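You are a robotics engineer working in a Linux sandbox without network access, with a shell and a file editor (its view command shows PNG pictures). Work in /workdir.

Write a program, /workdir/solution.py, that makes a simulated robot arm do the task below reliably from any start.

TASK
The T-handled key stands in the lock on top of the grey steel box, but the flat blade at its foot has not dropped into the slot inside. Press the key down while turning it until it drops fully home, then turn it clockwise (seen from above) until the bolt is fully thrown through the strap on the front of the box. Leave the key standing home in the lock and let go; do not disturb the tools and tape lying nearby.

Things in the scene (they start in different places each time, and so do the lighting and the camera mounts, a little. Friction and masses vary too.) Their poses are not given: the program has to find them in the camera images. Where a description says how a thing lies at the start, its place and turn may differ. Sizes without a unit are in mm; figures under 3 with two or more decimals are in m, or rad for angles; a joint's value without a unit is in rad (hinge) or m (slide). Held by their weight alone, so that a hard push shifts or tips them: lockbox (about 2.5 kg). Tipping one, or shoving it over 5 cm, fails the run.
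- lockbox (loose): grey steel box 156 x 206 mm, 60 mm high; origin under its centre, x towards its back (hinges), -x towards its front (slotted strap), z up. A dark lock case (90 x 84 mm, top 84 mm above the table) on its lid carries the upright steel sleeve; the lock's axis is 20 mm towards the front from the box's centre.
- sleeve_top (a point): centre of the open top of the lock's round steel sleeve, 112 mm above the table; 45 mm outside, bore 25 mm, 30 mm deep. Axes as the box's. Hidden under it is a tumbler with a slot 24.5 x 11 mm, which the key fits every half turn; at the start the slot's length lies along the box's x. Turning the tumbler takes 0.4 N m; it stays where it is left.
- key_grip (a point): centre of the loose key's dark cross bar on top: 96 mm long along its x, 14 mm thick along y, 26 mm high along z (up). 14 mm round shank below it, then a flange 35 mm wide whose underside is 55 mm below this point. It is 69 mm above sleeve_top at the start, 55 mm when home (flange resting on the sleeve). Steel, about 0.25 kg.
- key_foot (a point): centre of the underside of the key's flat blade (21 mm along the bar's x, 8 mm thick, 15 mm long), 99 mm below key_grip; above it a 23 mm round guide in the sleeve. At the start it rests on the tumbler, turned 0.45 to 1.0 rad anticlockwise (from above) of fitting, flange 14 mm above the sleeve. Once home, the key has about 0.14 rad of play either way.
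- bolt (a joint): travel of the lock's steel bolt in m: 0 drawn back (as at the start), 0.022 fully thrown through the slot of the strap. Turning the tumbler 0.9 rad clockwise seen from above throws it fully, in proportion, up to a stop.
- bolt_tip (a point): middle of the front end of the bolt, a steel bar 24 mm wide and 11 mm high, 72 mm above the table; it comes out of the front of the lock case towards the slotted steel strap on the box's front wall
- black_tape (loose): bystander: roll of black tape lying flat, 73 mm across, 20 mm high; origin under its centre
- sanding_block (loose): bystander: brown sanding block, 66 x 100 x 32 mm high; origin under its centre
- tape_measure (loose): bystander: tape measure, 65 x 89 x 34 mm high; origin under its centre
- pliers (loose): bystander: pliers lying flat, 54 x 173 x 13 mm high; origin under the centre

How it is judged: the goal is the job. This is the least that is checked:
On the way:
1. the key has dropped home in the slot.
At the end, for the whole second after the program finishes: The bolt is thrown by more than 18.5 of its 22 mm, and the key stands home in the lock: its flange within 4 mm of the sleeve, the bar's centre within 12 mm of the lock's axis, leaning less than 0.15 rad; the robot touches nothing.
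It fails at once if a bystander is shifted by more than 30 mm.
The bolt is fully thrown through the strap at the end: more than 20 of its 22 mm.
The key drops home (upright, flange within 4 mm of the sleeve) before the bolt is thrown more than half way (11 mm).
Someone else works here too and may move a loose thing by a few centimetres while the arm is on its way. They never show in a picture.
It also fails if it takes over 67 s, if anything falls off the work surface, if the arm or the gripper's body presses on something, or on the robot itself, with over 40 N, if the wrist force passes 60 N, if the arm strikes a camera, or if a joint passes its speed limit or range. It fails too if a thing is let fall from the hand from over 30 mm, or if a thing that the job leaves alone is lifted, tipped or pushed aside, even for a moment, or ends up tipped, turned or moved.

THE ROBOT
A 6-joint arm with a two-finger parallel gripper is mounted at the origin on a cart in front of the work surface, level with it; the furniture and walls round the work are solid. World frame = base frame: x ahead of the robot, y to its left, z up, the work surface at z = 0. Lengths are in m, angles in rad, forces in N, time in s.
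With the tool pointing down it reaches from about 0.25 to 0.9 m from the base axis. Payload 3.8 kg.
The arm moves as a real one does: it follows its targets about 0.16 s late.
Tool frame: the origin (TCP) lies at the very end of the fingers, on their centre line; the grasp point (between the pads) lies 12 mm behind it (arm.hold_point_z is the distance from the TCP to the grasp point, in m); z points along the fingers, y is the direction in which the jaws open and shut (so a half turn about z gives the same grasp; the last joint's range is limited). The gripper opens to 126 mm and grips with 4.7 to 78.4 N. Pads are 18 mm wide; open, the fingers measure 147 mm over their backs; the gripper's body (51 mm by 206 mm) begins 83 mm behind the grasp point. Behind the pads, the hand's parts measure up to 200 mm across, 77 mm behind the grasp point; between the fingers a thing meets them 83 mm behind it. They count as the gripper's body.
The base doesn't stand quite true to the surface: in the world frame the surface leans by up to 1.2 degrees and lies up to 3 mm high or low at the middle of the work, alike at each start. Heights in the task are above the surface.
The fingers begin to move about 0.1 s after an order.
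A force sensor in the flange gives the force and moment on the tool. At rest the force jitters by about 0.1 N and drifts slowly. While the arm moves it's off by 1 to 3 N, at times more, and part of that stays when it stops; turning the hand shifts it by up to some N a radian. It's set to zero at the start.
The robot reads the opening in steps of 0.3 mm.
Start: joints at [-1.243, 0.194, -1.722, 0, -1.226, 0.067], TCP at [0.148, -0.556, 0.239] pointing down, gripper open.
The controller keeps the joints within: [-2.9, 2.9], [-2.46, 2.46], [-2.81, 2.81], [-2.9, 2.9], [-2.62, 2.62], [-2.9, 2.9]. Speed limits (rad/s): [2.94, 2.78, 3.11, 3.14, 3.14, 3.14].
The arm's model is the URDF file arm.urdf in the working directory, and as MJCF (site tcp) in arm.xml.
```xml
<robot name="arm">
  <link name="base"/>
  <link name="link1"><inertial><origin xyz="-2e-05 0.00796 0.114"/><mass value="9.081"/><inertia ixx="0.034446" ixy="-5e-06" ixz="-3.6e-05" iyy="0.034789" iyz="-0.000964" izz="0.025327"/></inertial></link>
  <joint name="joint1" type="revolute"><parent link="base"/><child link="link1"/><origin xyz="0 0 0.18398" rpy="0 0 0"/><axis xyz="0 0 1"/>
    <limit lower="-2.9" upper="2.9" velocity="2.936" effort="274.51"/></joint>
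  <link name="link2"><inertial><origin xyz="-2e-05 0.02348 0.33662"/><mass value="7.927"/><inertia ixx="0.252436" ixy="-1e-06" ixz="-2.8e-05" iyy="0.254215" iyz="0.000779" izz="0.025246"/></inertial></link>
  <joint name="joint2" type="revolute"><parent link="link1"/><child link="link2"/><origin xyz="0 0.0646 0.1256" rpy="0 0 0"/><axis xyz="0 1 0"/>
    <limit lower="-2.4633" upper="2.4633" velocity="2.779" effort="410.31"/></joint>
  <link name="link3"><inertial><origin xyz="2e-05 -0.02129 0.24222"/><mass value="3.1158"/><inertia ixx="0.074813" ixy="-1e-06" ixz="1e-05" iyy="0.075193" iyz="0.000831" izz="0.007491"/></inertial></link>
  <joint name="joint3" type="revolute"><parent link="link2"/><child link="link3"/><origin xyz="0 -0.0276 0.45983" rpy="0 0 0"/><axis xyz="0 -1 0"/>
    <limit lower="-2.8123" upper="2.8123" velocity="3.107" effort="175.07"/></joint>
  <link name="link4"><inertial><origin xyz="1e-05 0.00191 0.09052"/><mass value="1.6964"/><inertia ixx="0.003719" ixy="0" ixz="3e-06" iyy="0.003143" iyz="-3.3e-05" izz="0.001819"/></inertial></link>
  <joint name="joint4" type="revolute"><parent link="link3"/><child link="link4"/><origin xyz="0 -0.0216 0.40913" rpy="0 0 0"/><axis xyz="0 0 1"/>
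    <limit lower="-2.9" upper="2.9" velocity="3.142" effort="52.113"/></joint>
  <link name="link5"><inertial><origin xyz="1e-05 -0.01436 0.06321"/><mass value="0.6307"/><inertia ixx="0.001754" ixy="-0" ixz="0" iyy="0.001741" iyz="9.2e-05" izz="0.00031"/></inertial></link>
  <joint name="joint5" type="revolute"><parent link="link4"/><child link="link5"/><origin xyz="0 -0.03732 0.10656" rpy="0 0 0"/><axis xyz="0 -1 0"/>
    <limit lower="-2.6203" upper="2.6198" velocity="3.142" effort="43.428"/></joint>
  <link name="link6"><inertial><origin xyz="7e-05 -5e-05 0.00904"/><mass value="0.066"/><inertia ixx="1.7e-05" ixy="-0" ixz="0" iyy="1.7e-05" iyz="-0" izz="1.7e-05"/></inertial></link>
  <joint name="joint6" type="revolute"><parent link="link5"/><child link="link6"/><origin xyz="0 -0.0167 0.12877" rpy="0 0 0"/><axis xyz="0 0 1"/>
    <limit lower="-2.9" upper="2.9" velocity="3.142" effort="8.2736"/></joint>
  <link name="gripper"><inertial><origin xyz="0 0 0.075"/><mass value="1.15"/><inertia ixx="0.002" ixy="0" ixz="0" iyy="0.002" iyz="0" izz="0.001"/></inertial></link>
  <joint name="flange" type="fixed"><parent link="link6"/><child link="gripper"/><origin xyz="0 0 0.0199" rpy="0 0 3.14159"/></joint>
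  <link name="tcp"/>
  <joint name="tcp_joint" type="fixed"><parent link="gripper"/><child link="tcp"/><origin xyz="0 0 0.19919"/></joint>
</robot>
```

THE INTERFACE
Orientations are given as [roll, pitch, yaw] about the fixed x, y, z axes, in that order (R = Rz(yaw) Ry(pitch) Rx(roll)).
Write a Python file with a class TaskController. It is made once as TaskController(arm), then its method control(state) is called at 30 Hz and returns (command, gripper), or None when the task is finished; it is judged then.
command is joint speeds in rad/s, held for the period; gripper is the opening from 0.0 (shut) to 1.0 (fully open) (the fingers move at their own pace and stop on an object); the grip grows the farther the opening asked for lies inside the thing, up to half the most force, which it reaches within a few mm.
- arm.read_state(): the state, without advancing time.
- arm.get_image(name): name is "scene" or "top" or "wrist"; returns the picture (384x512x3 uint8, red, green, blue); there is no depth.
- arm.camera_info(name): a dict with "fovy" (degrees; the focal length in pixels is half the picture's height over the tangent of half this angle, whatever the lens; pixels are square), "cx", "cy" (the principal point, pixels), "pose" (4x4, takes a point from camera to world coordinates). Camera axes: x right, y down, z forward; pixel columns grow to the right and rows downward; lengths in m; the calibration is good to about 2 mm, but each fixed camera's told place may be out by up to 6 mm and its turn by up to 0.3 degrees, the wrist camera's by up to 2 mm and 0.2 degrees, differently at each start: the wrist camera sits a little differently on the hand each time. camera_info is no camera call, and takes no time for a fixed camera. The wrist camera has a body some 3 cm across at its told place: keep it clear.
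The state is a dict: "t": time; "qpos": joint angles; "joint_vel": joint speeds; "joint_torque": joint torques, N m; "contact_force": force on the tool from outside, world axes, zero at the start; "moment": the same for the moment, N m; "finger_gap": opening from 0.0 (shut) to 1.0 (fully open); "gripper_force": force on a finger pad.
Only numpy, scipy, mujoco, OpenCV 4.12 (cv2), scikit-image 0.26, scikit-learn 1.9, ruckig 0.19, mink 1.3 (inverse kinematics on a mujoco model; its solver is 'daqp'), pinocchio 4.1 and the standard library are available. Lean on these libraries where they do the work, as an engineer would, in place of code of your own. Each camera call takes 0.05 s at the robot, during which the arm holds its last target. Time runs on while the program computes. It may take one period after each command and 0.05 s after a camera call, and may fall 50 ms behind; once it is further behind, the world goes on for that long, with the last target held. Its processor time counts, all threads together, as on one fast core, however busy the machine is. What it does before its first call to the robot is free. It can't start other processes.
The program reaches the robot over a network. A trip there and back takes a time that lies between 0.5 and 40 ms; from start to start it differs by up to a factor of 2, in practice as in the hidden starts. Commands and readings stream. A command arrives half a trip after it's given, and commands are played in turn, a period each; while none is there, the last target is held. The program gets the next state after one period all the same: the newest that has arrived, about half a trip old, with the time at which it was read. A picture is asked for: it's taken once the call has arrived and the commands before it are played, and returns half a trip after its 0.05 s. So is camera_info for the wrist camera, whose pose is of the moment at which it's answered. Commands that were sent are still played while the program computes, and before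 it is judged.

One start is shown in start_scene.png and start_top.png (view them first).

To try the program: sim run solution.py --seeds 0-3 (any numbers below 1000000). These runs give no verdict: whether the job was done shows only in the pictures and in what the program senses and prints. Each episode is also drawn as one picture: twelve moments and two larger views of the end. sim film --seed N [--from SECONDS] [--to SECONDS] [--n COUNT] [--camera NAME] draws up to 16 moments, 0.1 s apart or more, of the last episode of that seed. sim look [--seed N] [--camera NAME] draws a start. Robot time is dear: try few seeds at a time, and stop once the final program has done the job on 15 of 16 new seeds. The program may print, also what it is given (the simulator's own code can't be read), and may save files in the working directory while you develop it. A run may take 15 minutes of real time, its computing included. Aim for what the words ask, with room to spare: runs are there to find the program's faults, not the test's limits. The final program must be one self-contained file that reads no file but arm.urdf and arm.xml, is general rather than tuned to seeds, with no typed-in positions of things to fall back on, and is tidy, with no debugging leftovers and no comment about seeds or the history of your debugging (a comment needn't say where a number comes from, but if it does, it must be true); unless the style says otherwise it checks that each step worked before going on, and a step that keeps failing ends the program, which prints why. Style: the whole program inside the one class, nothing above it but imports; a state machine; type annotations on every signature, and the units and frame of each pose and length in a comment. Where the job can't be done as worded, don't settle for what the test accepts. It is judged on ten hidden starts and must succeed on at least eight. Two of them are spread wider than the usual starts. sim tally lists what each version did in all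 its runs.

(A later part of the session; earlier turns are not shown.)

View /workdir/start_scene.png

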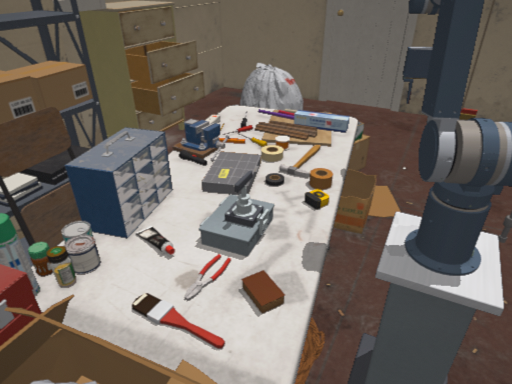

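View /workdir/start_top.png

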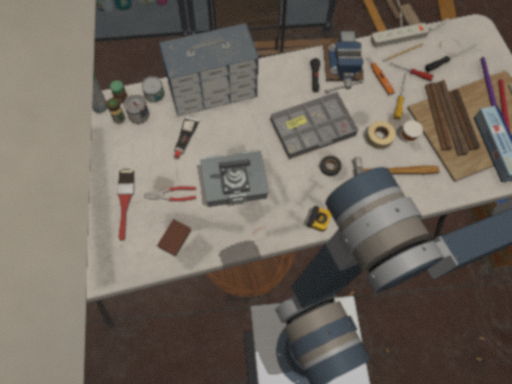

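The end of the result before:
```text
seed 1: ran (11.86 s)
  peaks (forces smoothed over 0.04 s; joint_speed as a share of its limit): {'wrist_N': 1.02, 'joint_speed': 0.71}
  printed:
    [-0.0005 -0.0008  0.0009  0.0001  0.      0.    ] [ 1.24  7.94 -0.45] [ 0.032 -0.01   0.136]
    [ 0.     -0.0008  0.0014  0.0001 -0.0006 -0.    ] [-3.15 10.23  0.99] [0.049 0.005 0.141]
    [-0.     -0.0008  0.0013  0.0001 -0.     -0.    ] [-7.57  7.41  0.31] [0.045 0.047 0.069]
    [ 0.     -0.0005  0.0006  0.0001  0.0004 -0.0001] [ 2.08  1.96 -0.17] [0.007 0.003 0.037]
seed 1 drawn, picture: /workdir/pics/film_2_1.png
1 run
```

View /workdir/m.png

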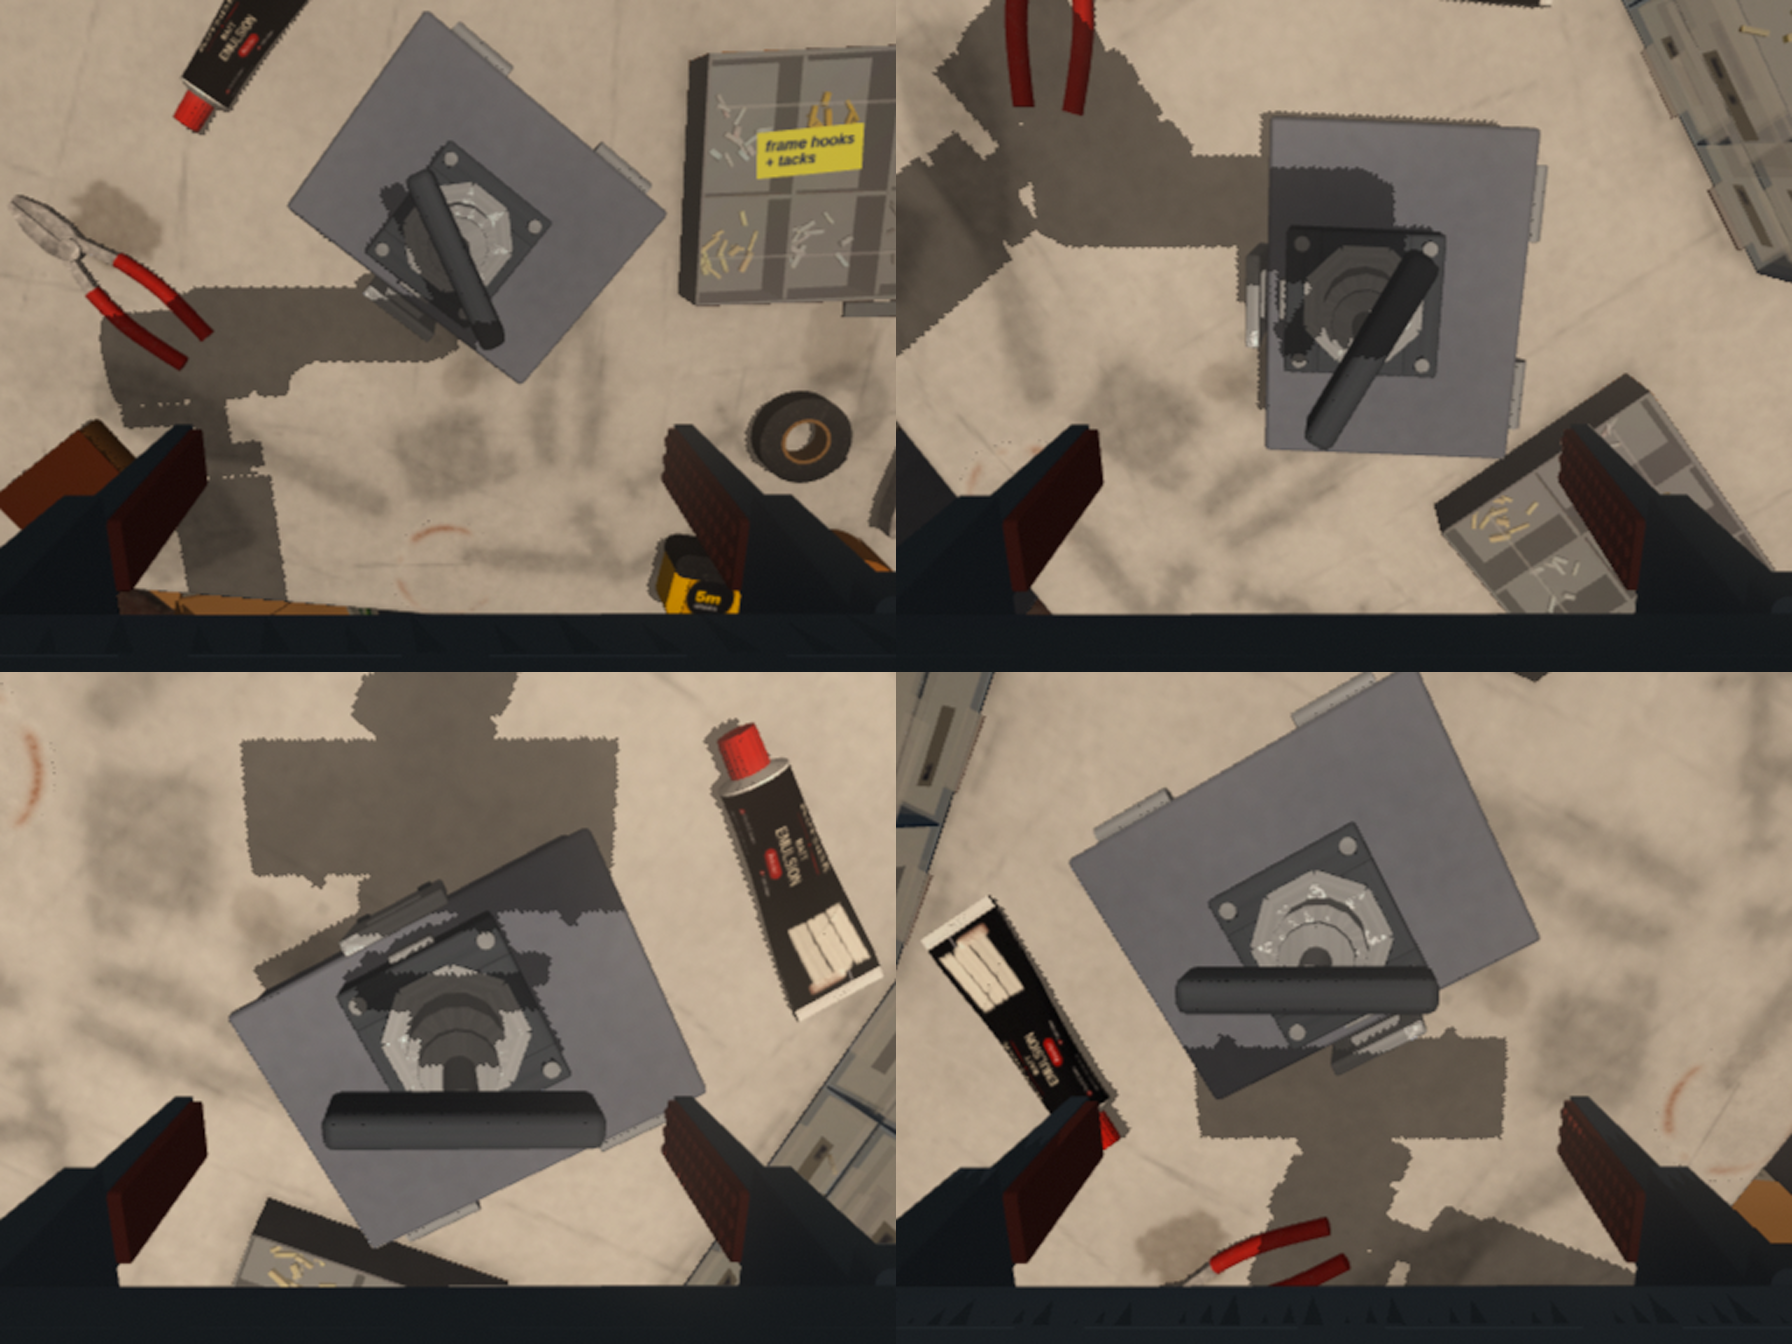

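```bash
cd /workdir; cat > plot.py <<'E'
import numpy as np,cv2
def plot(t,series,fn,W=1500,H=190):
    rows=[]
    for name,Y in series:
        Y=np.array(Y,float).reshape(len(t),-1);im=np.full((H,W,3),255,np.uint8);lo,hi=np.nanmin(Y),np.nanmax(Y);hi+=1e-9
        X=70+(np.array(t)-t[0])/(t[-1]-t[0])*(W-80)
        for v in np.linspace(lo,hi,5):
            y=int(H-15-(v-lo)/(hi-lo)*(H-30));cv2.line(im,(70,y),(W,y),(220,)*3);cv2.putText(im,f'{v:.3f}',(2,y+4),0,.4,(0,0,0))
        for s in range(int(t[0])+1,int(t[-1])+1):
            x=int(70+(s-t[0])/(t[-1]-t[0])*(W-80));cv2.line(im,(x,0),(x,H),(225,)*3);cv2.putText(im,str(s),(x,H-2),0,.35,(0,0,0))
        for k in range(Y.shape[1]):
            cv2.polylines(im,[np.c_[X,H-15-(Y[:,k]-lo)/(hi-lo)*(H-30)].astype(np.int32)],False,[(0,0,220),(0,150,0),(220,0,0),(0,0,0),(200,0,200),(0,160,200)][k%6],1,cv2.LINE_AA)
        cv2.putText(im,name,(80,12),0,.5,(0,0,0));rows.append(im)
    cv2.imwrite(fn,np.vstack(rows))
E
cat > t1.py <<'E'
import pickle,numpy as np,cv2
from plot import plot
o,l=pickle.load(open('data/p1.pkl','rb'))
g=lambda k:np.array([s[k] for s in l])
plot(g('t'),[('q',g('qpos')),('F',g('contact_force')),('M',g('moment')),('tau6',g('joint_torque')[:,5])],'z.png')
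def proj(P,c):
    T=c['pose'];p=(P-T[:3,3])@T[:3,:3];f=192/np.tan(np.radians(c['fovy'])/2)
    return p[...,:2]/p[...,2:]*f+[c['cx'],c['cy']]
a=-.41;c0=np.array([.627,.168]);r=.0004
u=np.arange(-.11,.11,r);X,Y=np.meshgrid(u,u)
rows=[]
for z in (.06,.084):
  row=[]
  for im,c,T in (o[0],o[1],o[3]):
    P=np.stack([c0[0]+X*np.cos(a)+Y*np.sin(a),c0[1]+X*np.sin(a)-Y*np.cos(a),X*0+z],-1)
    uv=proj(P,c).astype('f4');w=cv2.remap(im,uv[...,0],uv[...,1],cv2.INTER_CUBIC);w=(255*(w/255.)**.6).astype('u1')
    w[::25,::25]=(255,0,0);w[275,:,1]=255;w[:,275,1]=255;row.append(w)
  rows.append(np.hstack(row))
cv2.imwrite('m.png',np.vstack(rows)[...,::-1])
E
python t1.py
```

View /workdir/m.png

View /workdir/z.png

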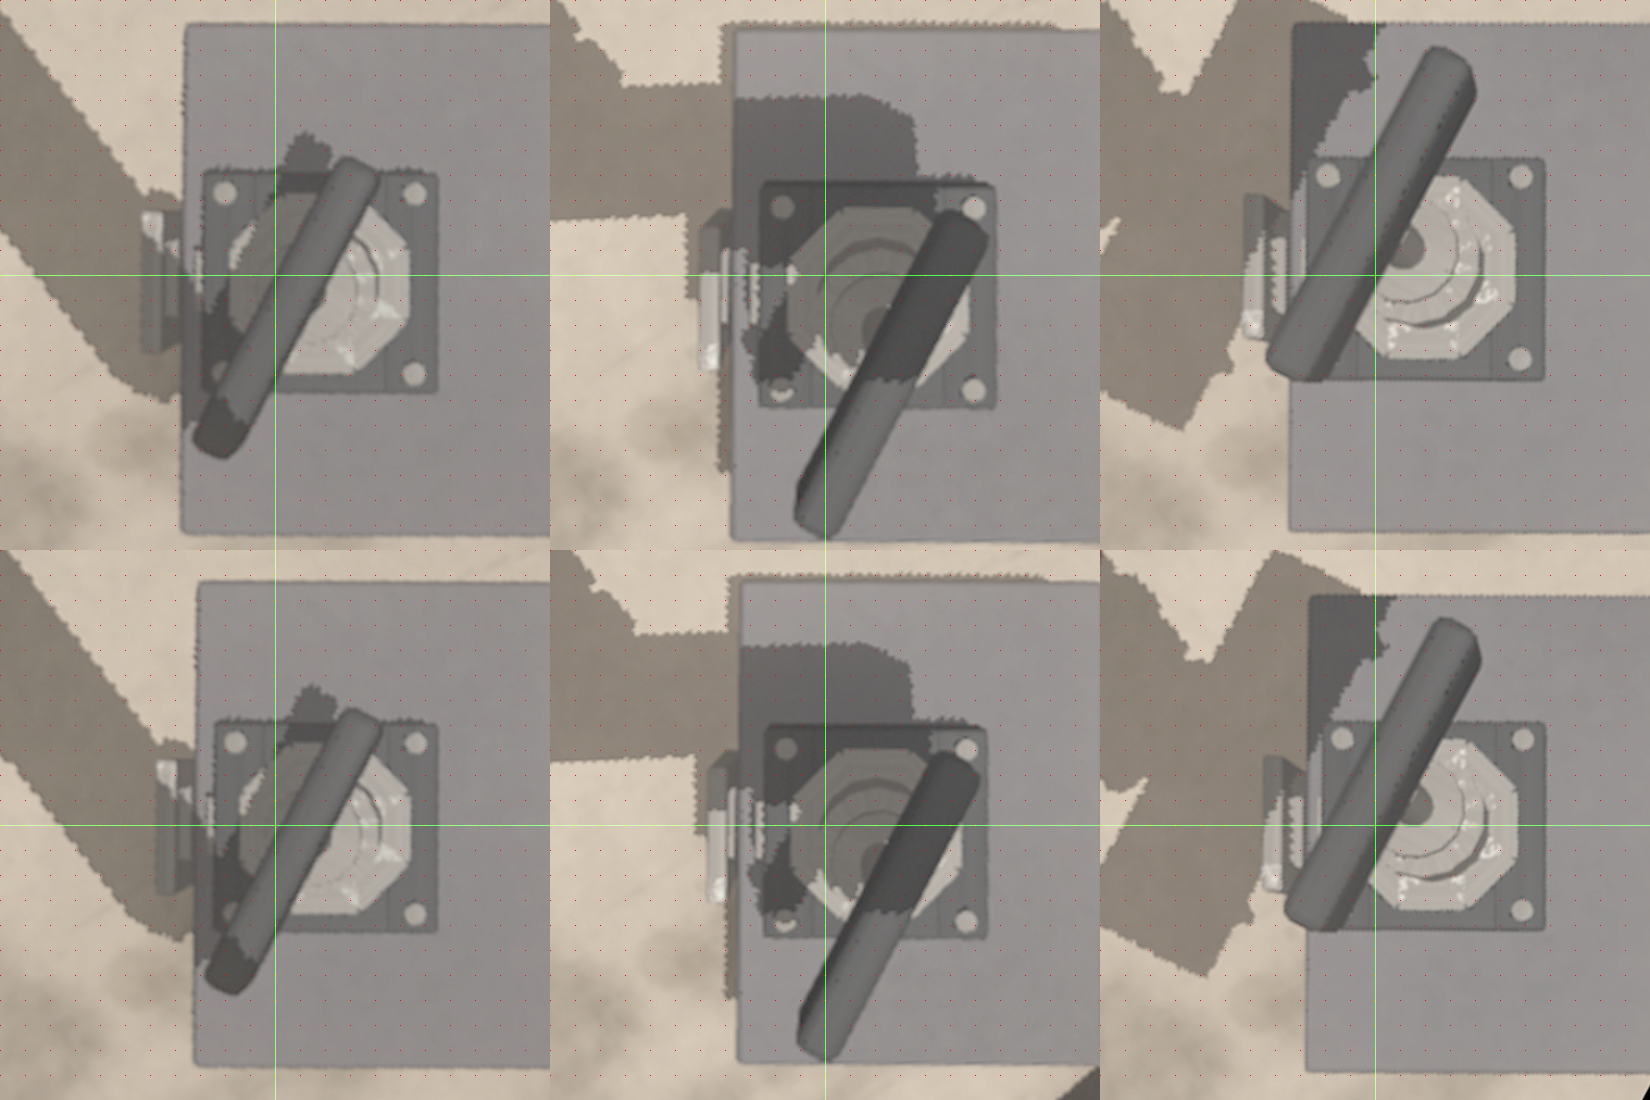

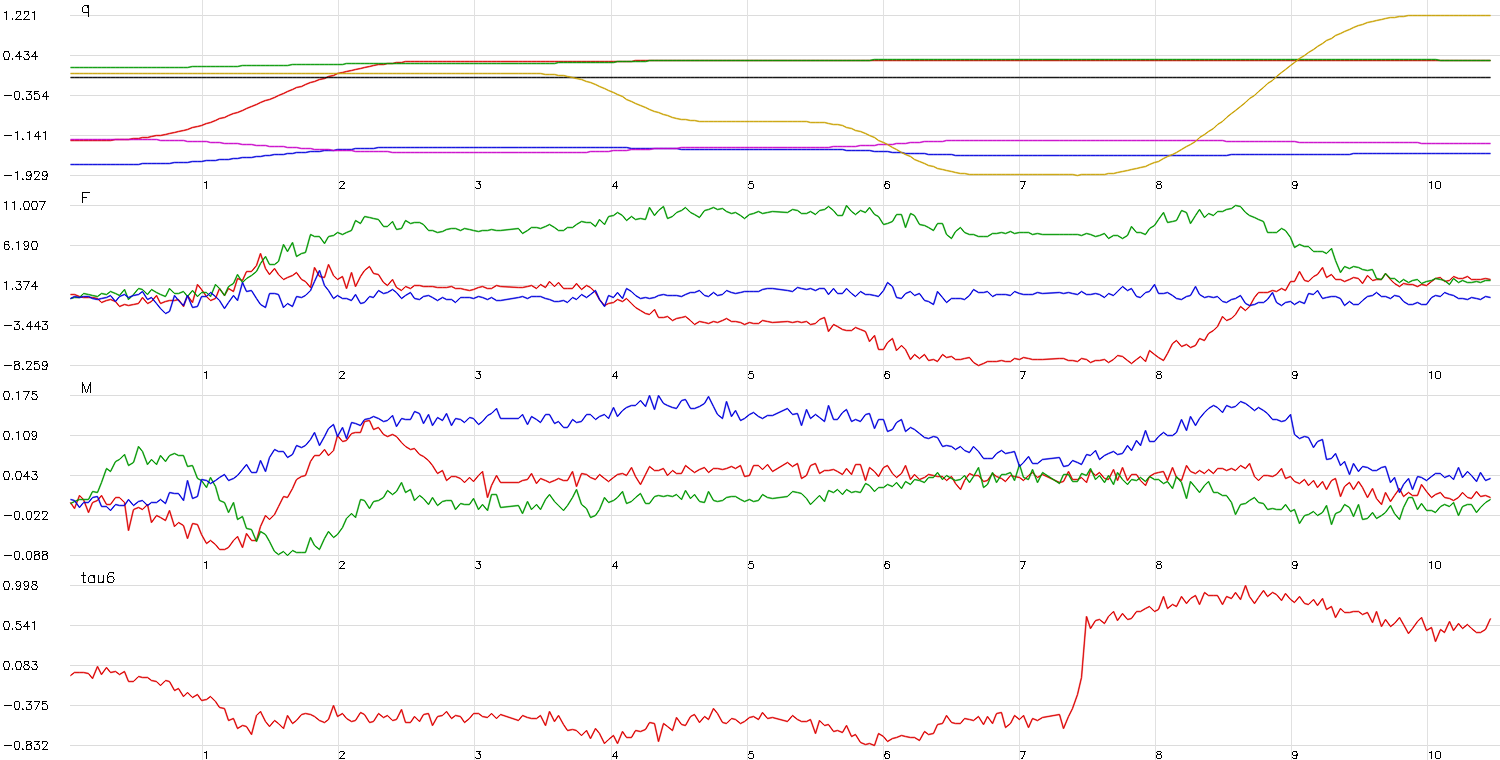

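```bash
cd /workdir; cat > solution.py <<'E'
import enum
from collections import Counter, deque
from typing import Any, Generator, NamedTuple, Optional

import cv2
import mink
import mujoco
import numpy as np
import ruckig
from scipy.ndimage import map_coordinates
from scipy.optimize import least_squares
from scipy.spatial.transform import Rotation


class TaskController:
    """Seats the T-handled key in the lockbox, throws the bolt and lets go.

    Units are m, rad, s, N and N m. Frames:
      world: the robot's base frame, z up.
      lock:  origin on the lock's axis at table level, x to the box's hinges, z up.
    A "lock pose" is [x, y, z, yaw] of the lock frame in the world.
    A "hand pose" is [x, y, z, yaw] of the TCP in the world, fingers pointing down; its yaw is
    that of the tool's x axis and is not wrapped, so turning clockwise always lowers it.
    """

    class State(enum.Enum):
        LOCATE = enum.auto()    # find the box with a fixed camera
        SURVEY = enum.auto()    # look from three sides; calibrate wrist camera and force sensor
        APPROACH = enum.auto()  # lower the open jaws round the bar; check the box is still there
        GRIP = enum.auto()
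        SEARCH = enum.auto()    # press and turn until the blade enters the slot
        SEAT = enum.auto()      # press the key fully home
        THROW = enum.auto()     # turn clockwise to the bolt's stop
        RELEASE = enum.auto()
        INSPECT = enum.auto()   # see that the bolt is out
        DONE = enum.auto()
        FAILED = enum.auto()

    class View(NamedTuple):
        shade: np.ndarray   # log brightness, in which edges keep their contrast under shadow
        pose: np.ndarray    # 4x4, camera to world, m
        focal: float        # px
        centre: np.ndarray  # principal point, px

    Command = tuple[np.ndarray, float]     # joint speeds in rad/s, jaw opening 0..1
    Action = Generator[Command, None, Any]  # yields one command per period

    DT = 1 / 30        # s
    TIME_LIMIT = 62.0  # s, after which the program lets go and gives up
    MAX_TRIES = 3

    # Lockbox and key: m, lock frame.
    LID_X, LID_Y, LID_Z = (-0.058, 0.098), 0.103, 0.060
    CASE_X, CASE_Y, CASE_Z = 0.045, 0.042, 0.084
    PLATE_FLAT, PLATE_Z = 0.034, 0.087  # bright octagon round the sleeve: axis to flat, height
    SCREW_X, SCREW_Y, SCREW_R, SCREW_Z = 0.036, 0.034, 0.0045, 0.085
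    BAR_HALF = (0.048, 0.007, 0.013)
    BAR_Z = 0.181   # bar's centre before the key has dropped
    DROP = 0.014
    # Lock mechanism: rad.
    PLAY = 0.14
    THROW_ANGLE = 0.9

    # Vision.
    REACH_CENTRE, REACH_HALF = (0.58, 0.0), (0.32, 0.60)  # area searched for the box: m, world
    MIN_EDGE_SHARE = 0.45  # share of the model's edge points that a wrist picture must confirm
    MOVED = 0.003          # m of disagreement between views that means the box was moved

    # Motion.
    LOOK_Z = 0.27                     # TCP above the table when looking, m
    SURVEY_WRIST = (2.0, 0.0, -2.0)   # last joint at each survey view, rad
    WRIST_LIMIT = 2.8                 # rad
    GRIP_DEPTH = 0.003                # grasp point below the bar's centre, m
    JAW_TRAVEL = 0.126                # m

    # Contact.
    PRESS = 7.0         # N
    MAX_FORCE = 30.0    # N
    SIDE_SLACK = 2.0    # N of sideways force left to sensor error
    YIELD = 1.5e-4      # m/s per N
    TURN_RATE = 0.35    # rad/s
    STOP_TORQUE = 0.25  # N m above the tumbler's running torque
    MAX_TORQUE = 0.9    # N m

    def __init__(self, arm: Any) -> None:
        self.model = mujoco.MjModel.from_xml_path("arm.xml")
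        self.config = mink.Configuration(self.model)
        self.task = mink.FrameTask("tcp", "site", position_cost=1.0, orientation_cost=1.0)
        self.edges, self.normals, self.on_lid = self._edge_model()
        self.arm = arm
        self.reading: dict[str, Any] = {}
        self.q = np.zeros(6)          # commanded joint angles, rad
        self.hand = np.zeros(4)       # commanded hand pose
        self.jaws = 1.0
        self.lock = np.zeros(4)       # lock pose
        self.bar_yaw = 0.0            # rad, world, modulo a half turn
        self.sight_error = np.zeros(2)  # wrist camera's error in x, y: m, turning with the hand
        self.bias = np.zeros((3, 4))    # wrench offset = [1, cos yaw, sin yaw] @ bias
        self.history: deque[tuple[float, np.ndarray]] = deque(maxlen=900)  # hand yaw, raw wrench
        self.home = False
        self.rest_z = 0.0             # TCP's z with the blade resting on the tumbler: m, world
        self.after_release = self.State.INSPECT
        self.failures: Counter[TaskController.State] = Counter()
        self.machine = self._run()

    def control(self, state: dict[str, Any]) -> Optional[Command]:
        self.reading = state
        wrench = np.append(state["contact_force"], state["moment"][2])
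        self.history.append((self._measured_hand()[3], wrench))
        return next(self.machine, None)

    # ------------------------------------------------------------------ state machine

    def _run(self) -> Action:
        S = self.State
        handlers = {S.LOCATE: self._locate, S.SURVEY: self._survey, S.APPROACH: self._approach,
                    S.GRIP: self._grip, S.SEARCH: self._search, S.SEAT: self._seat,
                    S.THROW: self._throw, S.RELEASE: self._release, S.INSPECT: self._inspect}
        self.q = np.array(self.reading["qpos"], dtype=float)
        self.hand = self._measured_hand()
        self.state = S.LOCATE
        while self.state in handlers:
            if self.reading["t"] > self.TIME_LIMIT and self.state not in (S.RELEASE, S.INSPECT):
                self._say("giving up: out of time")
                self.state = self._via_release(S.FAILED)
            self.state = yield from handlers[self.state]()
        self._say("finished")

    def _say(self, text: str) -> None:
        print(f"{self.reading['t']:5.1f} s {self.state.name}: {text}")

    def _retry(self, why: str, resume: State) -> State:
        """Counts a failure of the current state; returns where to go on."""
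        self.failures[self.state] += 1
        if self.failures[self.state] >= self.MAX_TRIES:
            self._say(f"giving up: {why}")
            return self.State.FAILED
        self._say(f"trying again: {why}")
        return resume

    def _via_release(self, following: State) -> State:
        self.after_release = following
        return self.State.RELEASE

    def _regrip(self, why: str) -> State:
        return self._via_release(self._retry(why, self.State.SURVEY))

    def _locate(self) -> Action:
        camera = ("top", "scene")[self.failures[self.State.SURVEY] % 2]
        self.lock = self._match(self._view(camera), self.REACH_CENTRE, self.REACH_HALF,
                                0.003, np.arange(-np.pi, np.pi, 0.07))
        self._say(f"box near {self.lock.round(3)} in the {camera} picture")
        yield from self._wait(self.DT)
        return self.State.SURVEY

    def _survey(self) -> Action:
        """Three views round the lock's axis. The camera's mounting error turns with the hand and
        the lock doesn't, which tells them apart. The sweep also maps the force sensor's offset."""
        views, locks, yaws = [], [], []
        for wrist in self.SURVEY_WRIST:
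            yield from self._move(self._above_lock(self.LOOK_Z, self._azimuth() - wrist))
            if not views:
                self.history.clear()
            view = self._view("wrist")
            lock = self._find_lock(view)
            if lock is None:
                return self._retry("the wrist camera doesn't see the box", self.State.LOCATE)
            self.lock = lock
            views.append(view)
            locks.append(lock)
            yaws.append(self.hand[3])

        seen = np.array(locks)
        design = np.vstack([np.hstack([np.eye(2), self._rotation(yaw)[:2, :2]]) for yaw in yaws])
        solution = np.linalg.lstsq(design, seen[:, :2].ravel(), rcond=None)[0]
        misfit = np.abs(design @ solution - seen[:, :2].ravel()).max()
        if misfit > self.MOVED / 2 or np.linalg.norm(solution[2:]) > 2 * self.MOVED:
            return self._retry("the box moved between the views", self.State.SURVEY)
        self.lock = np.array([*solution[:2], seen[:, 2].mean(), seen[-1, 3]])
        self.sight_error = solution[2:]
        self.bar_yaw = self._find_bar(views, locks)

        sweep, wrenches = zip(*self.history)
        self.bias = np.linalg.lstsq(self._harmonics(np.array(sweep)).T, np.array(wrenches), rcond=None)[0]
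        self._say(f"lock at {self.lock.round(4)}, views agree to {misfit * 1e3:.1f} mm, "
                  f"bar {(self.bar_yaw - self.lock[3]) % np.pi:.2f} rad from the box's x")
        return self.State.APPROACH

    def _approach(self) -> Action:
        # Of the two equal grasps, take the one that leaves the last joint the longer clockwise run.
        wrist = (self._azimuth() - self.bar_yaw + self.WRIST_LIMIT) % np.pi - self.WRIST_LIMIT
        yaw = self._azimuth() - wrist
        grasp = self._above_lock(self._bar_z() - self.GRIP_DEPTH - self.arm.hold_point_z, yaw)
        yield from self._move(self._above_lock(self.LOOK_Z, yaw))
        for goal in (None, grasp):
            if goal is not None:
                yield from self._move(goal, pace=0.25)
            view = self._view("wrist")
            lock = self._find_lock(view)
            if lock is None:
                return self._regrip("lost sight of the box")
            lock[:2] -= self._rotation(yaw)[:2, :2] @ self.sight_error
            shift = np.linalg.norm(lock[:2] - self.lock[:2])
            if shift > self.MOVED or abs(np.sin(lock[3] - self.lock[3])) > 0.05:
                self.lock = lock
                return self._regrip(f"the box has moved by {shift * 1e3:.0f} mm")
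        self._say(f"last look agrees to {shift * 1e3:.1f} mm")
        yield from self._move(self.hand + grasp - self._measured_hand(), pace=0.25)
        self.bias[0] += self._wrench(8)
        return self.State.GRIP

    def _grip(self) -> Action:
        self.jaws = 0.0
        gaps: deque[float] = deque(maxlen=10)  # m
        for _ in range(round(4.0 / self.DT)):
            yield self._comply()
            gaps.append(self.reading["finger_gap"] * self.JAW_TRAVEL)
            if gaps[-1] < self.JAW_TRAVEL / 2 and np.ptp(gaps) < 0.0005:
                break
        if abs(gaps[-1] - 2 * self.BAR_HALF[1]) > 0.004:
            return self._regrip(f"the jaws stopped at {gaps[-1] * 1e3:.0f} mm, not on the bar")
        self._say(f"holding the bar, jaws at {gaps[-1] * 1e3:.1f} mm")
        return self.State.THROW if self.home else self.State.SEARCH

    def _search(self) -> Action:
        """Turns only while the blade bears on the tumbler, so that it can't run past the slot."""
        if not (yield from self._press_down(0.004)):
            return self._regrip("the key meets no resistance")
        self.rest_z = self._measured_hand()[2]
        start = self.hand[3]
        while self.rest_z - self._measured_hand()[2] < 0.003:
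            trouble = self._trouble()
            if trouble or start - self.hand[3] > np.pi + 2 * self.PLAY:
                return self._regrip(trouble or "no slot in half a turn")
            bearing = self._wrench()[2] > 0.4 * self.PRESS
            yield self._comply(self._press_speed(), self.TURN_RATE if bearing else 0.0)
        self._say(f"blade entered the slot after {start - self.hand[3]:.2f} rad")
        return self.State.SEAT

    def _seat(self) -> Action:
        yield from self._press_down(self.DROP + 0.003)
        depth = self.rest_z - self._measured_hand()[2]
        if abs(depth - self.DROP) > 0.003:
            return self._regrip(f"the key went down {depth * 1e3:.1f} mm")
        self.home = True
        self._say(f"key home, {depth * 1e3:.1f} mm down")
        return self.State.THROW

    def _throw(self) -> Action:
        start = self.hand[3]
        torques = []
        while True:
            turned = start - self.hand[3]
            torque = self._wrench()[3]
            if 0.45 < turned < 0.85:
                torques.append(torque)
            limit = np.median(torques) + self.STOP_TORQUE if turned > 0.85 else self.MAX_TORQUE
            if torque > min(limit, self.MAX_TORQUE) or turned > 1.6:
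                break
            trouble = self._trouble()
            if trouble:
                return self._regrip(trouble)
            yield self._comply(self._press_speed(), self.TURN_RATE if turned < 0.95 else 0.12)
        self._say(f"stop after {turned:.2f} rad at {torque:.2f} N m")
        for _ in range(15):
            yield self._comply(0.0, -0.25)
        return self._via_release(self.State.INSPECT)

    def _release(self) -> Action:
        self.jaws = 1.0
        for _ in range(round(3.0 / self.DT)):
            if self.reading["finger_gap"] > 0.9:
                break
            yield from self._wait(self.DT)
        else:
            return self._retry("the jaws don't open", self.State.RELEASE)
        yield from self._move(np.array([*self.hand[:2], self.lock[2] + self.LOOK_Z, self.hand[3]]), pace=0.4)
        return self.after_release

    def _inspect(self) -> Action:
        wrist = (self._azimuth() - self.lock[3] + 2 * np.pi) % (2 * np.pi) - np.pi
        yield from self._move(self._above_lock(self.LOOK_Z, self._azimuth() - np.clip(wrist, -2.8, 2.8)))
        view = self._view("wrist")
        lock = self._find_lock(view)
        self._say(f"{lock} bar {self._find_bar([view], [lock]) - lock[3]}")
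        return self.State.DONE

    # ------------------------------------------------------------------ motion and touch

    @staticmethod
    def _rotation(yaw: float) -> np.ndarray:
        return Rotation.from_euler("z", yaw).as_matrix()

    @staticmethod
    def _harmonics(yaw: Any) -> np.ndarray:
        return np.array([np.ones_like(yaw), np.cos(yaw), np.sin(yaw)])

    def _azimuth(self) -> float:
        """Direction of the lock from the base: rad, world."""
        return float(np.arctan2(self.lock[1], self.lock[0]))

    def _bar_z(self) -> float:
        """Height of the bar's centre: m, lock frame."""
        return self.BAR_Z - self.DROP * self.home

    def _above_lock(self, height: float, yaw: float) -> np.ndarray:
        """Hand pose on the lock's axis, `height` m above the table."""
        return np.array([*self.lock[:2], self.lock[2] + height, yaw])

    def _measured_hand(self) -> np.ndarray:
        """Hand pose from the joint readings."""
        q = self.reading["qpos"]
        self.config.update(q)
        tcp = self.config.get_transform_frame_to_world("tcp", "site").as_matrix()
        rough = q[0] - q[5]
        yaw = rough + (np.arctan2(tcp[1, 0], tcp[0, 0]) - rough + np.pi) % (2 * np.pi) - np.pi
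        return np.append(tcp[:3, 3], yaw)

    def _solve(self, hand: np.ndarray) -> np.ndarray:
        """Joint angles (rad) for a hand pose, on the arm's present branch."""
        azimuth = np.arctan2(hand[1], hand[0])
        self.config.update(np.array([azimuth, *self.q[1:5], azimuth - hand[3]]))
        rotation = mink.SO3.from_rpy_radians(np.pi, 0.0, hand[3])
        self.task.set_target(mink.SE3.from_rotation_and_translation(rotation, hand[:3]))
        for _ in range(30):
            step = mink.solve_ik(self.config, [self.task], 1.0, "daqp", damping=1e-6, limits=[])
            self.config.integrate_inplace(step, 1.0)
            if np.abs(step).max() < 1e-5:
                break
        return self.config.q

    def _command(self, q: np.ndarray) -> Command:
        speed = (q - self.q) / self.DT
        self.q = q
        return speed, self.jaws

    def _wait(self, seconds: float) -> Action:
        for _ in range(round(seconds / self.DT)):
            yield self._command(self.q)

    def _move(self, hand: np.ndarray, pace: float = 1.0) -> Action:
        """Jerk-limited joint move to a hand pose; waits for the arm to settle."""
        plan = ruckig.InputParameter(6)
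        plan.current_position, plan.target_position = self.q, self._solve(hand)
        plan.max_velocity = pace * np.array([1.2, 1.0, 1.0, 1.5, 1.5, 2.0])
        plan.max_acceleration = pace * np.array([2.0, 2.0, 2.0, 4.0, 4.0, 5.0])
        plan.max_jerk = pace * np.full(6, 20.0)
        plan.synchronization = ruckig.Synchronization.Phase
        path = ruckig.Trajectory(6)
        ruckig.Ruckig(6).calculate(plan, path)
        for t in np.arange(self.DT, path.duration + self.DT, self.DT):
            yield self._command(np.array(path.at_time(min(t, path.duration))[0]))
        self.hand = hand.copy()
        yield from self._wait(0.45)

    def _wrench(self, samples: int = 3) -> np.ndarray:
        """Recent [fx, fy, fz, mz] on the tool, offset removed: N and N m, world axes."""
        recent = [self.history[-1 - i] for i in range(samples)]
        return np.mean([raw - self._harmonics(yaw) @ self.bias for yaw, raw in recent], axis=0)

    def _trouble(self) -> str:
        """Why turning must stop, or an empty string."""
        if np.linalg.norm(self._wrench()[:3]) > self.MAX_FORCE:
            return "too much force on the key"
        if self.q[5] > self.WRIST_LIMIT:
            return "the wrist is at the end of its range"
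        if self.reading["t"] > self.TIME_LIMIT:
            return "out of time"
        return ""

    def _comply(self, sink: float = 0.0, turn: float = 0.0) -> Command:
        """One period of going down at `sink` m/s and turning clockwise at `turn` rad/s, while
        giving way to sideways force so that the box isn't dragged."""
        side = self._wrench()[:2]
        size = np.linalg.norm(side)
        drift = self.YIELD * side * max(0.0, 1.0 - self.SIDE_SLACK / max(size, 1e-9))
        self.hand = self.hand + self.DT * np.array([*drift, -sink, -turn])
        return self._command(self._solve(self.hand))

    def _press_speed(self) -> float:
        """Downward speed (m/s) that holds the pressing force, and follows the key when it gives."""
        force = self._wrench()[2]
        return self.YIELD * (self.PRESS - force) + 0.003 * np.clip(1.0 - force / (0.4 * self.PRESS), 0.0, 1.0)

    def _press_down(self, reach: float) -> Action:
        """Presses until the key bears steadily; returns False if it doesn't within `reach` m."""
        floor = self.hand[2] - reach
        steady = 0
        while steady < 8 and self.hand[2] > floor and self.reading["t"] < self.TIME_LIMIT:
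            yield self._comply(self._press_speed())
            steady = steady + 1 if self._wrench()[2] > 0.7 * self.PRESS else 0
        return steady >= 8

    # ------------------------------------------------------------------ vision

    def _edge_model(self) -> tuple[np.ndarray, np.ndarray, np.ndarray]:
        """Points on the box's edges (m, lock frame), their normals towards the brighter side, and
        which of them are on the lid's rim, where shadows can make either side the brighter."""
        def ring(sides: int, flat: float) -> np.ndarray:
            angles = (np.arange(sides) + 0.5) * 2 * np.pi / sides
            return flat / np.cos(np.pi / sides) * np.column_stack([np.cos(angles), np.sin(angles)])

        square = np.sign(ring(4, 1.0))
        lid = square * [np.ptp(self.LID_X) / 2, self.LID_Y] + [np.mean(self.LID_X), 0.0]
        # Anticlockwise corners, height, points per side, +1 if brighter outside.
        outlines = [(lid, self.LID_Z, 30, 1),
                    (square * [self.CASE_X, self.CASE_Y], self.CASE_Z, 16, 1),
                    (ring(8, self.PLATE_FLAT), self.PLATE_Z, 7, -1)]
        outlines += [(ring(8, self.SCREW_R) + corner * [self.SCREW_X, self.SCREW_Y], self.SCREW_Z, 1, -1)
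                     for corner in square]
        points, normals = [], []
        for corners, z, count, sign in outlines:
            for a, b in zip(corners, np.roll(corners, -1, axis=0)):
                along = (b - a) / np.linalg.norm(b - a)
                points += [[*(a + (b - a) * (i + 0.5) / count), z] for i in range(count)]
                normals += [[sign * along[1], -sign * along[0], 0.0]] * count
        return np.array(points), np.array(normals), np.array(points)[:, 2] == self.LID_Z

    def _view(self, camera: str) -> View:
        picture = self.arm.get_image(camera)
        info = self.arm.camera_info(camera)
        grey = cv2.cvtColor(picture.astype(np.float32), cv2.COLOR_RGB2GRAY)
        focal = picture.shape[0] / 2 / np.tan(np.radians(info["fovy"]) / 2)
        return self.View(np.log(cv2.GaussianBlur(grey, (0, 0), 0.8) + 5.0), np.array(info["pose"]),
                         focal, np.array([info["cx"], info["cy"]]))

    @staticmethod
    def _project(view: View, points: np.ndarray) -> np.ndarray:
        """World points (m) to pixels (column, row)."""
        local = (points - view.pose[:3, 3]) @ view.pose[:3, :3]
        return view.focal * local[..., :2] / np.maximum(local[..., 2:], 1e-3) + view.centre

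    def _place(self, lock: np.ndarray, points: np.ndarray) -> np.ndarray:
        """Lock-frame points to world points, m."""
        return points @ self._rotation(lock[3]).T + lock[:3]

    @staticmethod
    def _sample(view: View, pixels: np.ndarray) -> np.ndarray:
        return map_coordinates(view.shade, [pixels[..., 1], pixels[..., 0]], order=1, mode="nearest")

    def _match(self, view: View, centre: Any, half: Any, cell: float, yaws: np.ndarray) -> np.ndarray:
        """Rough lock pose: correlates the edge model with the picture's gradients, rectified onto
        the planes of the lid and the case. Searches `centre` +- `half` (m, world x and y) on a
        grid of `cell` m, at each of `yaws` (rad, world)."""
        margin = int(np.linalg.norm(self.edges[:, :2], axis=1).max() / cell) + 2
        xs, ys = (c + cell * np.arange(-int(h / cell) - margin, int(h / cell) + margin + 1)
                  for c, h in zip(centre, half))
        x, y = np.meshgrid(xs, ys, indexing="ij")

        def gradient(z: float) -> np.ndarray:
            flat = self._sample(view, self._project(view, np.dstack([x, y, np.full_like(x, z)])))
            dx, dy = np.gradient(cv2.GaussianBlur(flat, (0, 0), 1.0))
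            return (dx + 1j * dy) / (np.hypot(dx, dy) + 0.03)

        # Squaring a complex direction drops its sign.
        lid, case = gradient(self.LID_Z) ** 2, gradient(self.CASE_Z)
        field = np.dstack([lid.real, lid.imag, case.real, case.imag]).astype(np.float32)
        best, lock = -np.inf, np.zeros(4)
        for yaw in yaws:
            turn = self._rotation(yaw).T
            cells = np.rint((self.edges @ turn)[:, :2] / cell).astype(int) + margin
            normal = (self.normals @ turn) @ [1, 1j, 0]
            on_lid, on_case = normal ** 2 * self.on_lid, normal * ~self.on_lid
            template = np.zeros((2 * margin + 1, 2 * margin + 1, 4), np.float32)
            np.add.at(template, tuple(cells.T),
                      np.column_stack([on_lid.real, on_lid.imag, on_case.real, on_case.imag]))
            _, score, _, (column, row) = cv2.minMaxLoc(cv2.matchTemplate(field, template, cv2.TM_CCORR))
            if score > best:
                best, lock = score, np.array([xs[row + margin], ys[column + margin], 0.0, yaw])
        return lock

    def _find_lock(self, view: View) -> Optional[np.ndarray]:
        """Lock pose from a wrist picture, near the present estimate; None if the box isn't there."""
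        yaws = self.lock[3] + np.arange(-0.6, 0.61, 0.05)
        lock = self._match(view, self.lock[:2], (0.08, 0.08), 0.0025, np.concatenate([yaws, yaws + np.pi]))
        for window in (7.0, 4.0, 2.5):  # px either side of each predicted edge
            pixels = self._project(view, self._place(lock, self.edges))
            across = self._project(view, self._place(lock, self.edges + 0.001 * self.normals)) - pixels
            across /= np.linalg.norm(across, axis=1, keepdims=True)
            offsets = np.arange(-window, window + 0.1, 0.25)
            line = pixels[:, None] + offsets[:, None] * across[:, None]
            rise = self._sample(view, line + across[:, None]) - self._sample(view, line - across[:, None])
            rise[self.on_lid] = np.abs(rise[self.on_lid])
            peak = rise.argmax(axis=1)
            good = (rise.max(axis=1) > 0.08) & (peak > 0) & (peak < len(offsets) - 1)
            if good.mean() < self.MIN_EDGE_SHARE:
                return None
            found = line[np.arange(len(line)), peak][good]

            def miss(pose: np.ndarray) -> np.ndarray:
                error = self._project(view, self._place(pose, self.edges[good])) - found
                return np.sum(error * across[good], axis=1)

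            lock = least_squares(miss, lock, loss="cauchy", f_scale=window / 5, x_scale=0.001).x
        self.share = np.sum(np.abs(miss(lock)) < 1.2) / len(self.edges)
        return lock if self.share >= self.MIN_EDGE_SHARE and abs(lock[2]) < 0.02 else None

    def _find_bar(self, views: list[View], locks: list[np.ndarray]) -> float:
        """Yaw (rad, world) at which the bar's outline best encloses something dark in all views."""
        x, y, z = self.BAR_HALF
        section = [(y, -z), (y, z - y), (0.7 * y, z - 0.3 * y)]  # the top is rounded
        corners = np.array([[end * x, side * width, self._bar_z() + height]
                            for end in (-1, 1) for side in (-1, 1) for width, height in section])
        yaws = np.arange(0.0, np.pi, 0.02)
        scores = np.zeros(len(yaws))
        for view, lock in zip(views, locks):
            for i, yaw in enumerate(yaws):
                pixels = self._project(view, self._place(np.append(lock[:3], yaw), corners))
                hull = cv2.convexHull(pixels.astype(np.float32))[:, 0]
                sides = np.roll(hull, -1, axis=0) - hull
                lengths = np.linalg.norm(sides, axis=1)
                outward = (sides[:, ::-1] * [1, -1] / lengths[:, None])[:, None]
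                rim = hull[:, None] + np.linspace(0.02, 0.98, 25)[:, None] * sides[:, None]
                rise = self._sample(view, rim + 3 * outward) - self._sample(view, rim - 3 * outward)
                scores[i] += np.average(np.tanh(rise / 0.2).mean(axis=1), weights=lengths)
        self.scores = scores / len(views)
        return float(yaws[scores.argmax()])
E
cat > t2.py <<'E'
import pickle,numpy as np,cv2,time
from solution import TaskController as T
np.set_printoptions(precision=4,suppress=True)
class A:
    def get_image(s,n):return s.im
    def camera_info(s,n):return s.c
a=A();c=T(a)
d=pickle.load(open('data/p0.pkl','rb'))
def draw(im,v,l):
    im=cv2.resize(im,None,fx=2,fy=2,interpolation=cv2.INTER_CUBIC)
    for p in c._project(v,c._place(l,c.edges)):cv2.circle(im,tuple(np.rint(p*2+.5).astype(int).tolist()),1,(0,255,0),-1)
    return im
if __name__=='__main__':
  for n,im in [('top',d['top'][0]),('scene',d['scene'][0])]+[('top',cv2.imread(f'pics/look_{i}.png')[...,::-1]) for i in range(2,7)]:
    a.im,a.c=im,d[n][1];t=time.process_time();v=c._view(n);l=c._match(v,c.REACH_CENTRE,c.REACH_HALF,.003,np.arange(-np.pi,np.pi,.07));print(n,l,c._project(v,l[:3]+[0,0,.084]),time.process_time()-t)
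  o,_=pickle.load(open('data/p1.pkl','rb'));ims=[]
  for im,ci,_ in o:
    a.im,a.c=im,ci;v=c._view('w');c.lock=np.array([.62,.14,0,-.2]);t=time.process_time();l=c._find_lock(v);t1=time.process_time();b=c._find_bar([v],[l]);s=c.scores;k=s.argmax();far=np.abs(np.sin(np.arange(len(s))*.02-b))>.2
    print(l,c.share,b,s.max(),s[far].max(),t1-t,time.process_time()-t1);ims.append(draw(im,v,l))
  cv2.imwrite('m.png',np.vstack([np.hstack(ims[:2]),np.hstack(ims[2:])])[...,::-1])
E
python t2.py
```

View /workdir/m.png

```text
top [ 0.64    0.165   0.     -0.4116] [236.1523 144.0865] 0.969953589
scene [ 0.646   0.165   0.     -0.4116] [220.0951 195.5871] 0.9413972300000002
top [ 0.547   0.114   0.     -0.6216] [255.3043 167.9438] 0.9939910200000002
top [0.502  0.099  0.     0.2184] [261.8351 180.1835] 0.9917122100000002
top [ 0.457   0.174   0.     -0.3416] [239.9686 195.8557] 0.988311489
top [ 0.481   0.129   0.     -0.3416] [253.2812 187.2702] 0.9890969000000007
top [ 0.442   0.225   0.     -0.2016] [224.2261 202.1038] 1.0099607000000006
[ 0.6449  0.1587 -0.0008 -0.4154] 0.8639705882352942 0.68 0.553117036819458 0.19373761117458344 0.20710285000000006 0.012972800000000007
[ 0.6443  0.1576  0.0023 -0.416 ] 0.7683823529411765 0.68 0.9730794429779053 0.31827428936958313 0.20602773000000063 0.012926169999998294
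[ 0.6451  0.1543 -0.0014 -0.4146] 0.6433823529411765 0.7000000000000001 0.8658063411712646 0.31293541193008423 0.20890544000000055 0.012911230000000273
[ 0.6481  0.1585 -0.0014 -0.4158] 0.7904411764705882 0.76 0.3885544240474701 0.2655763328075409 0.21552284000000022 0.013143409999999633
```

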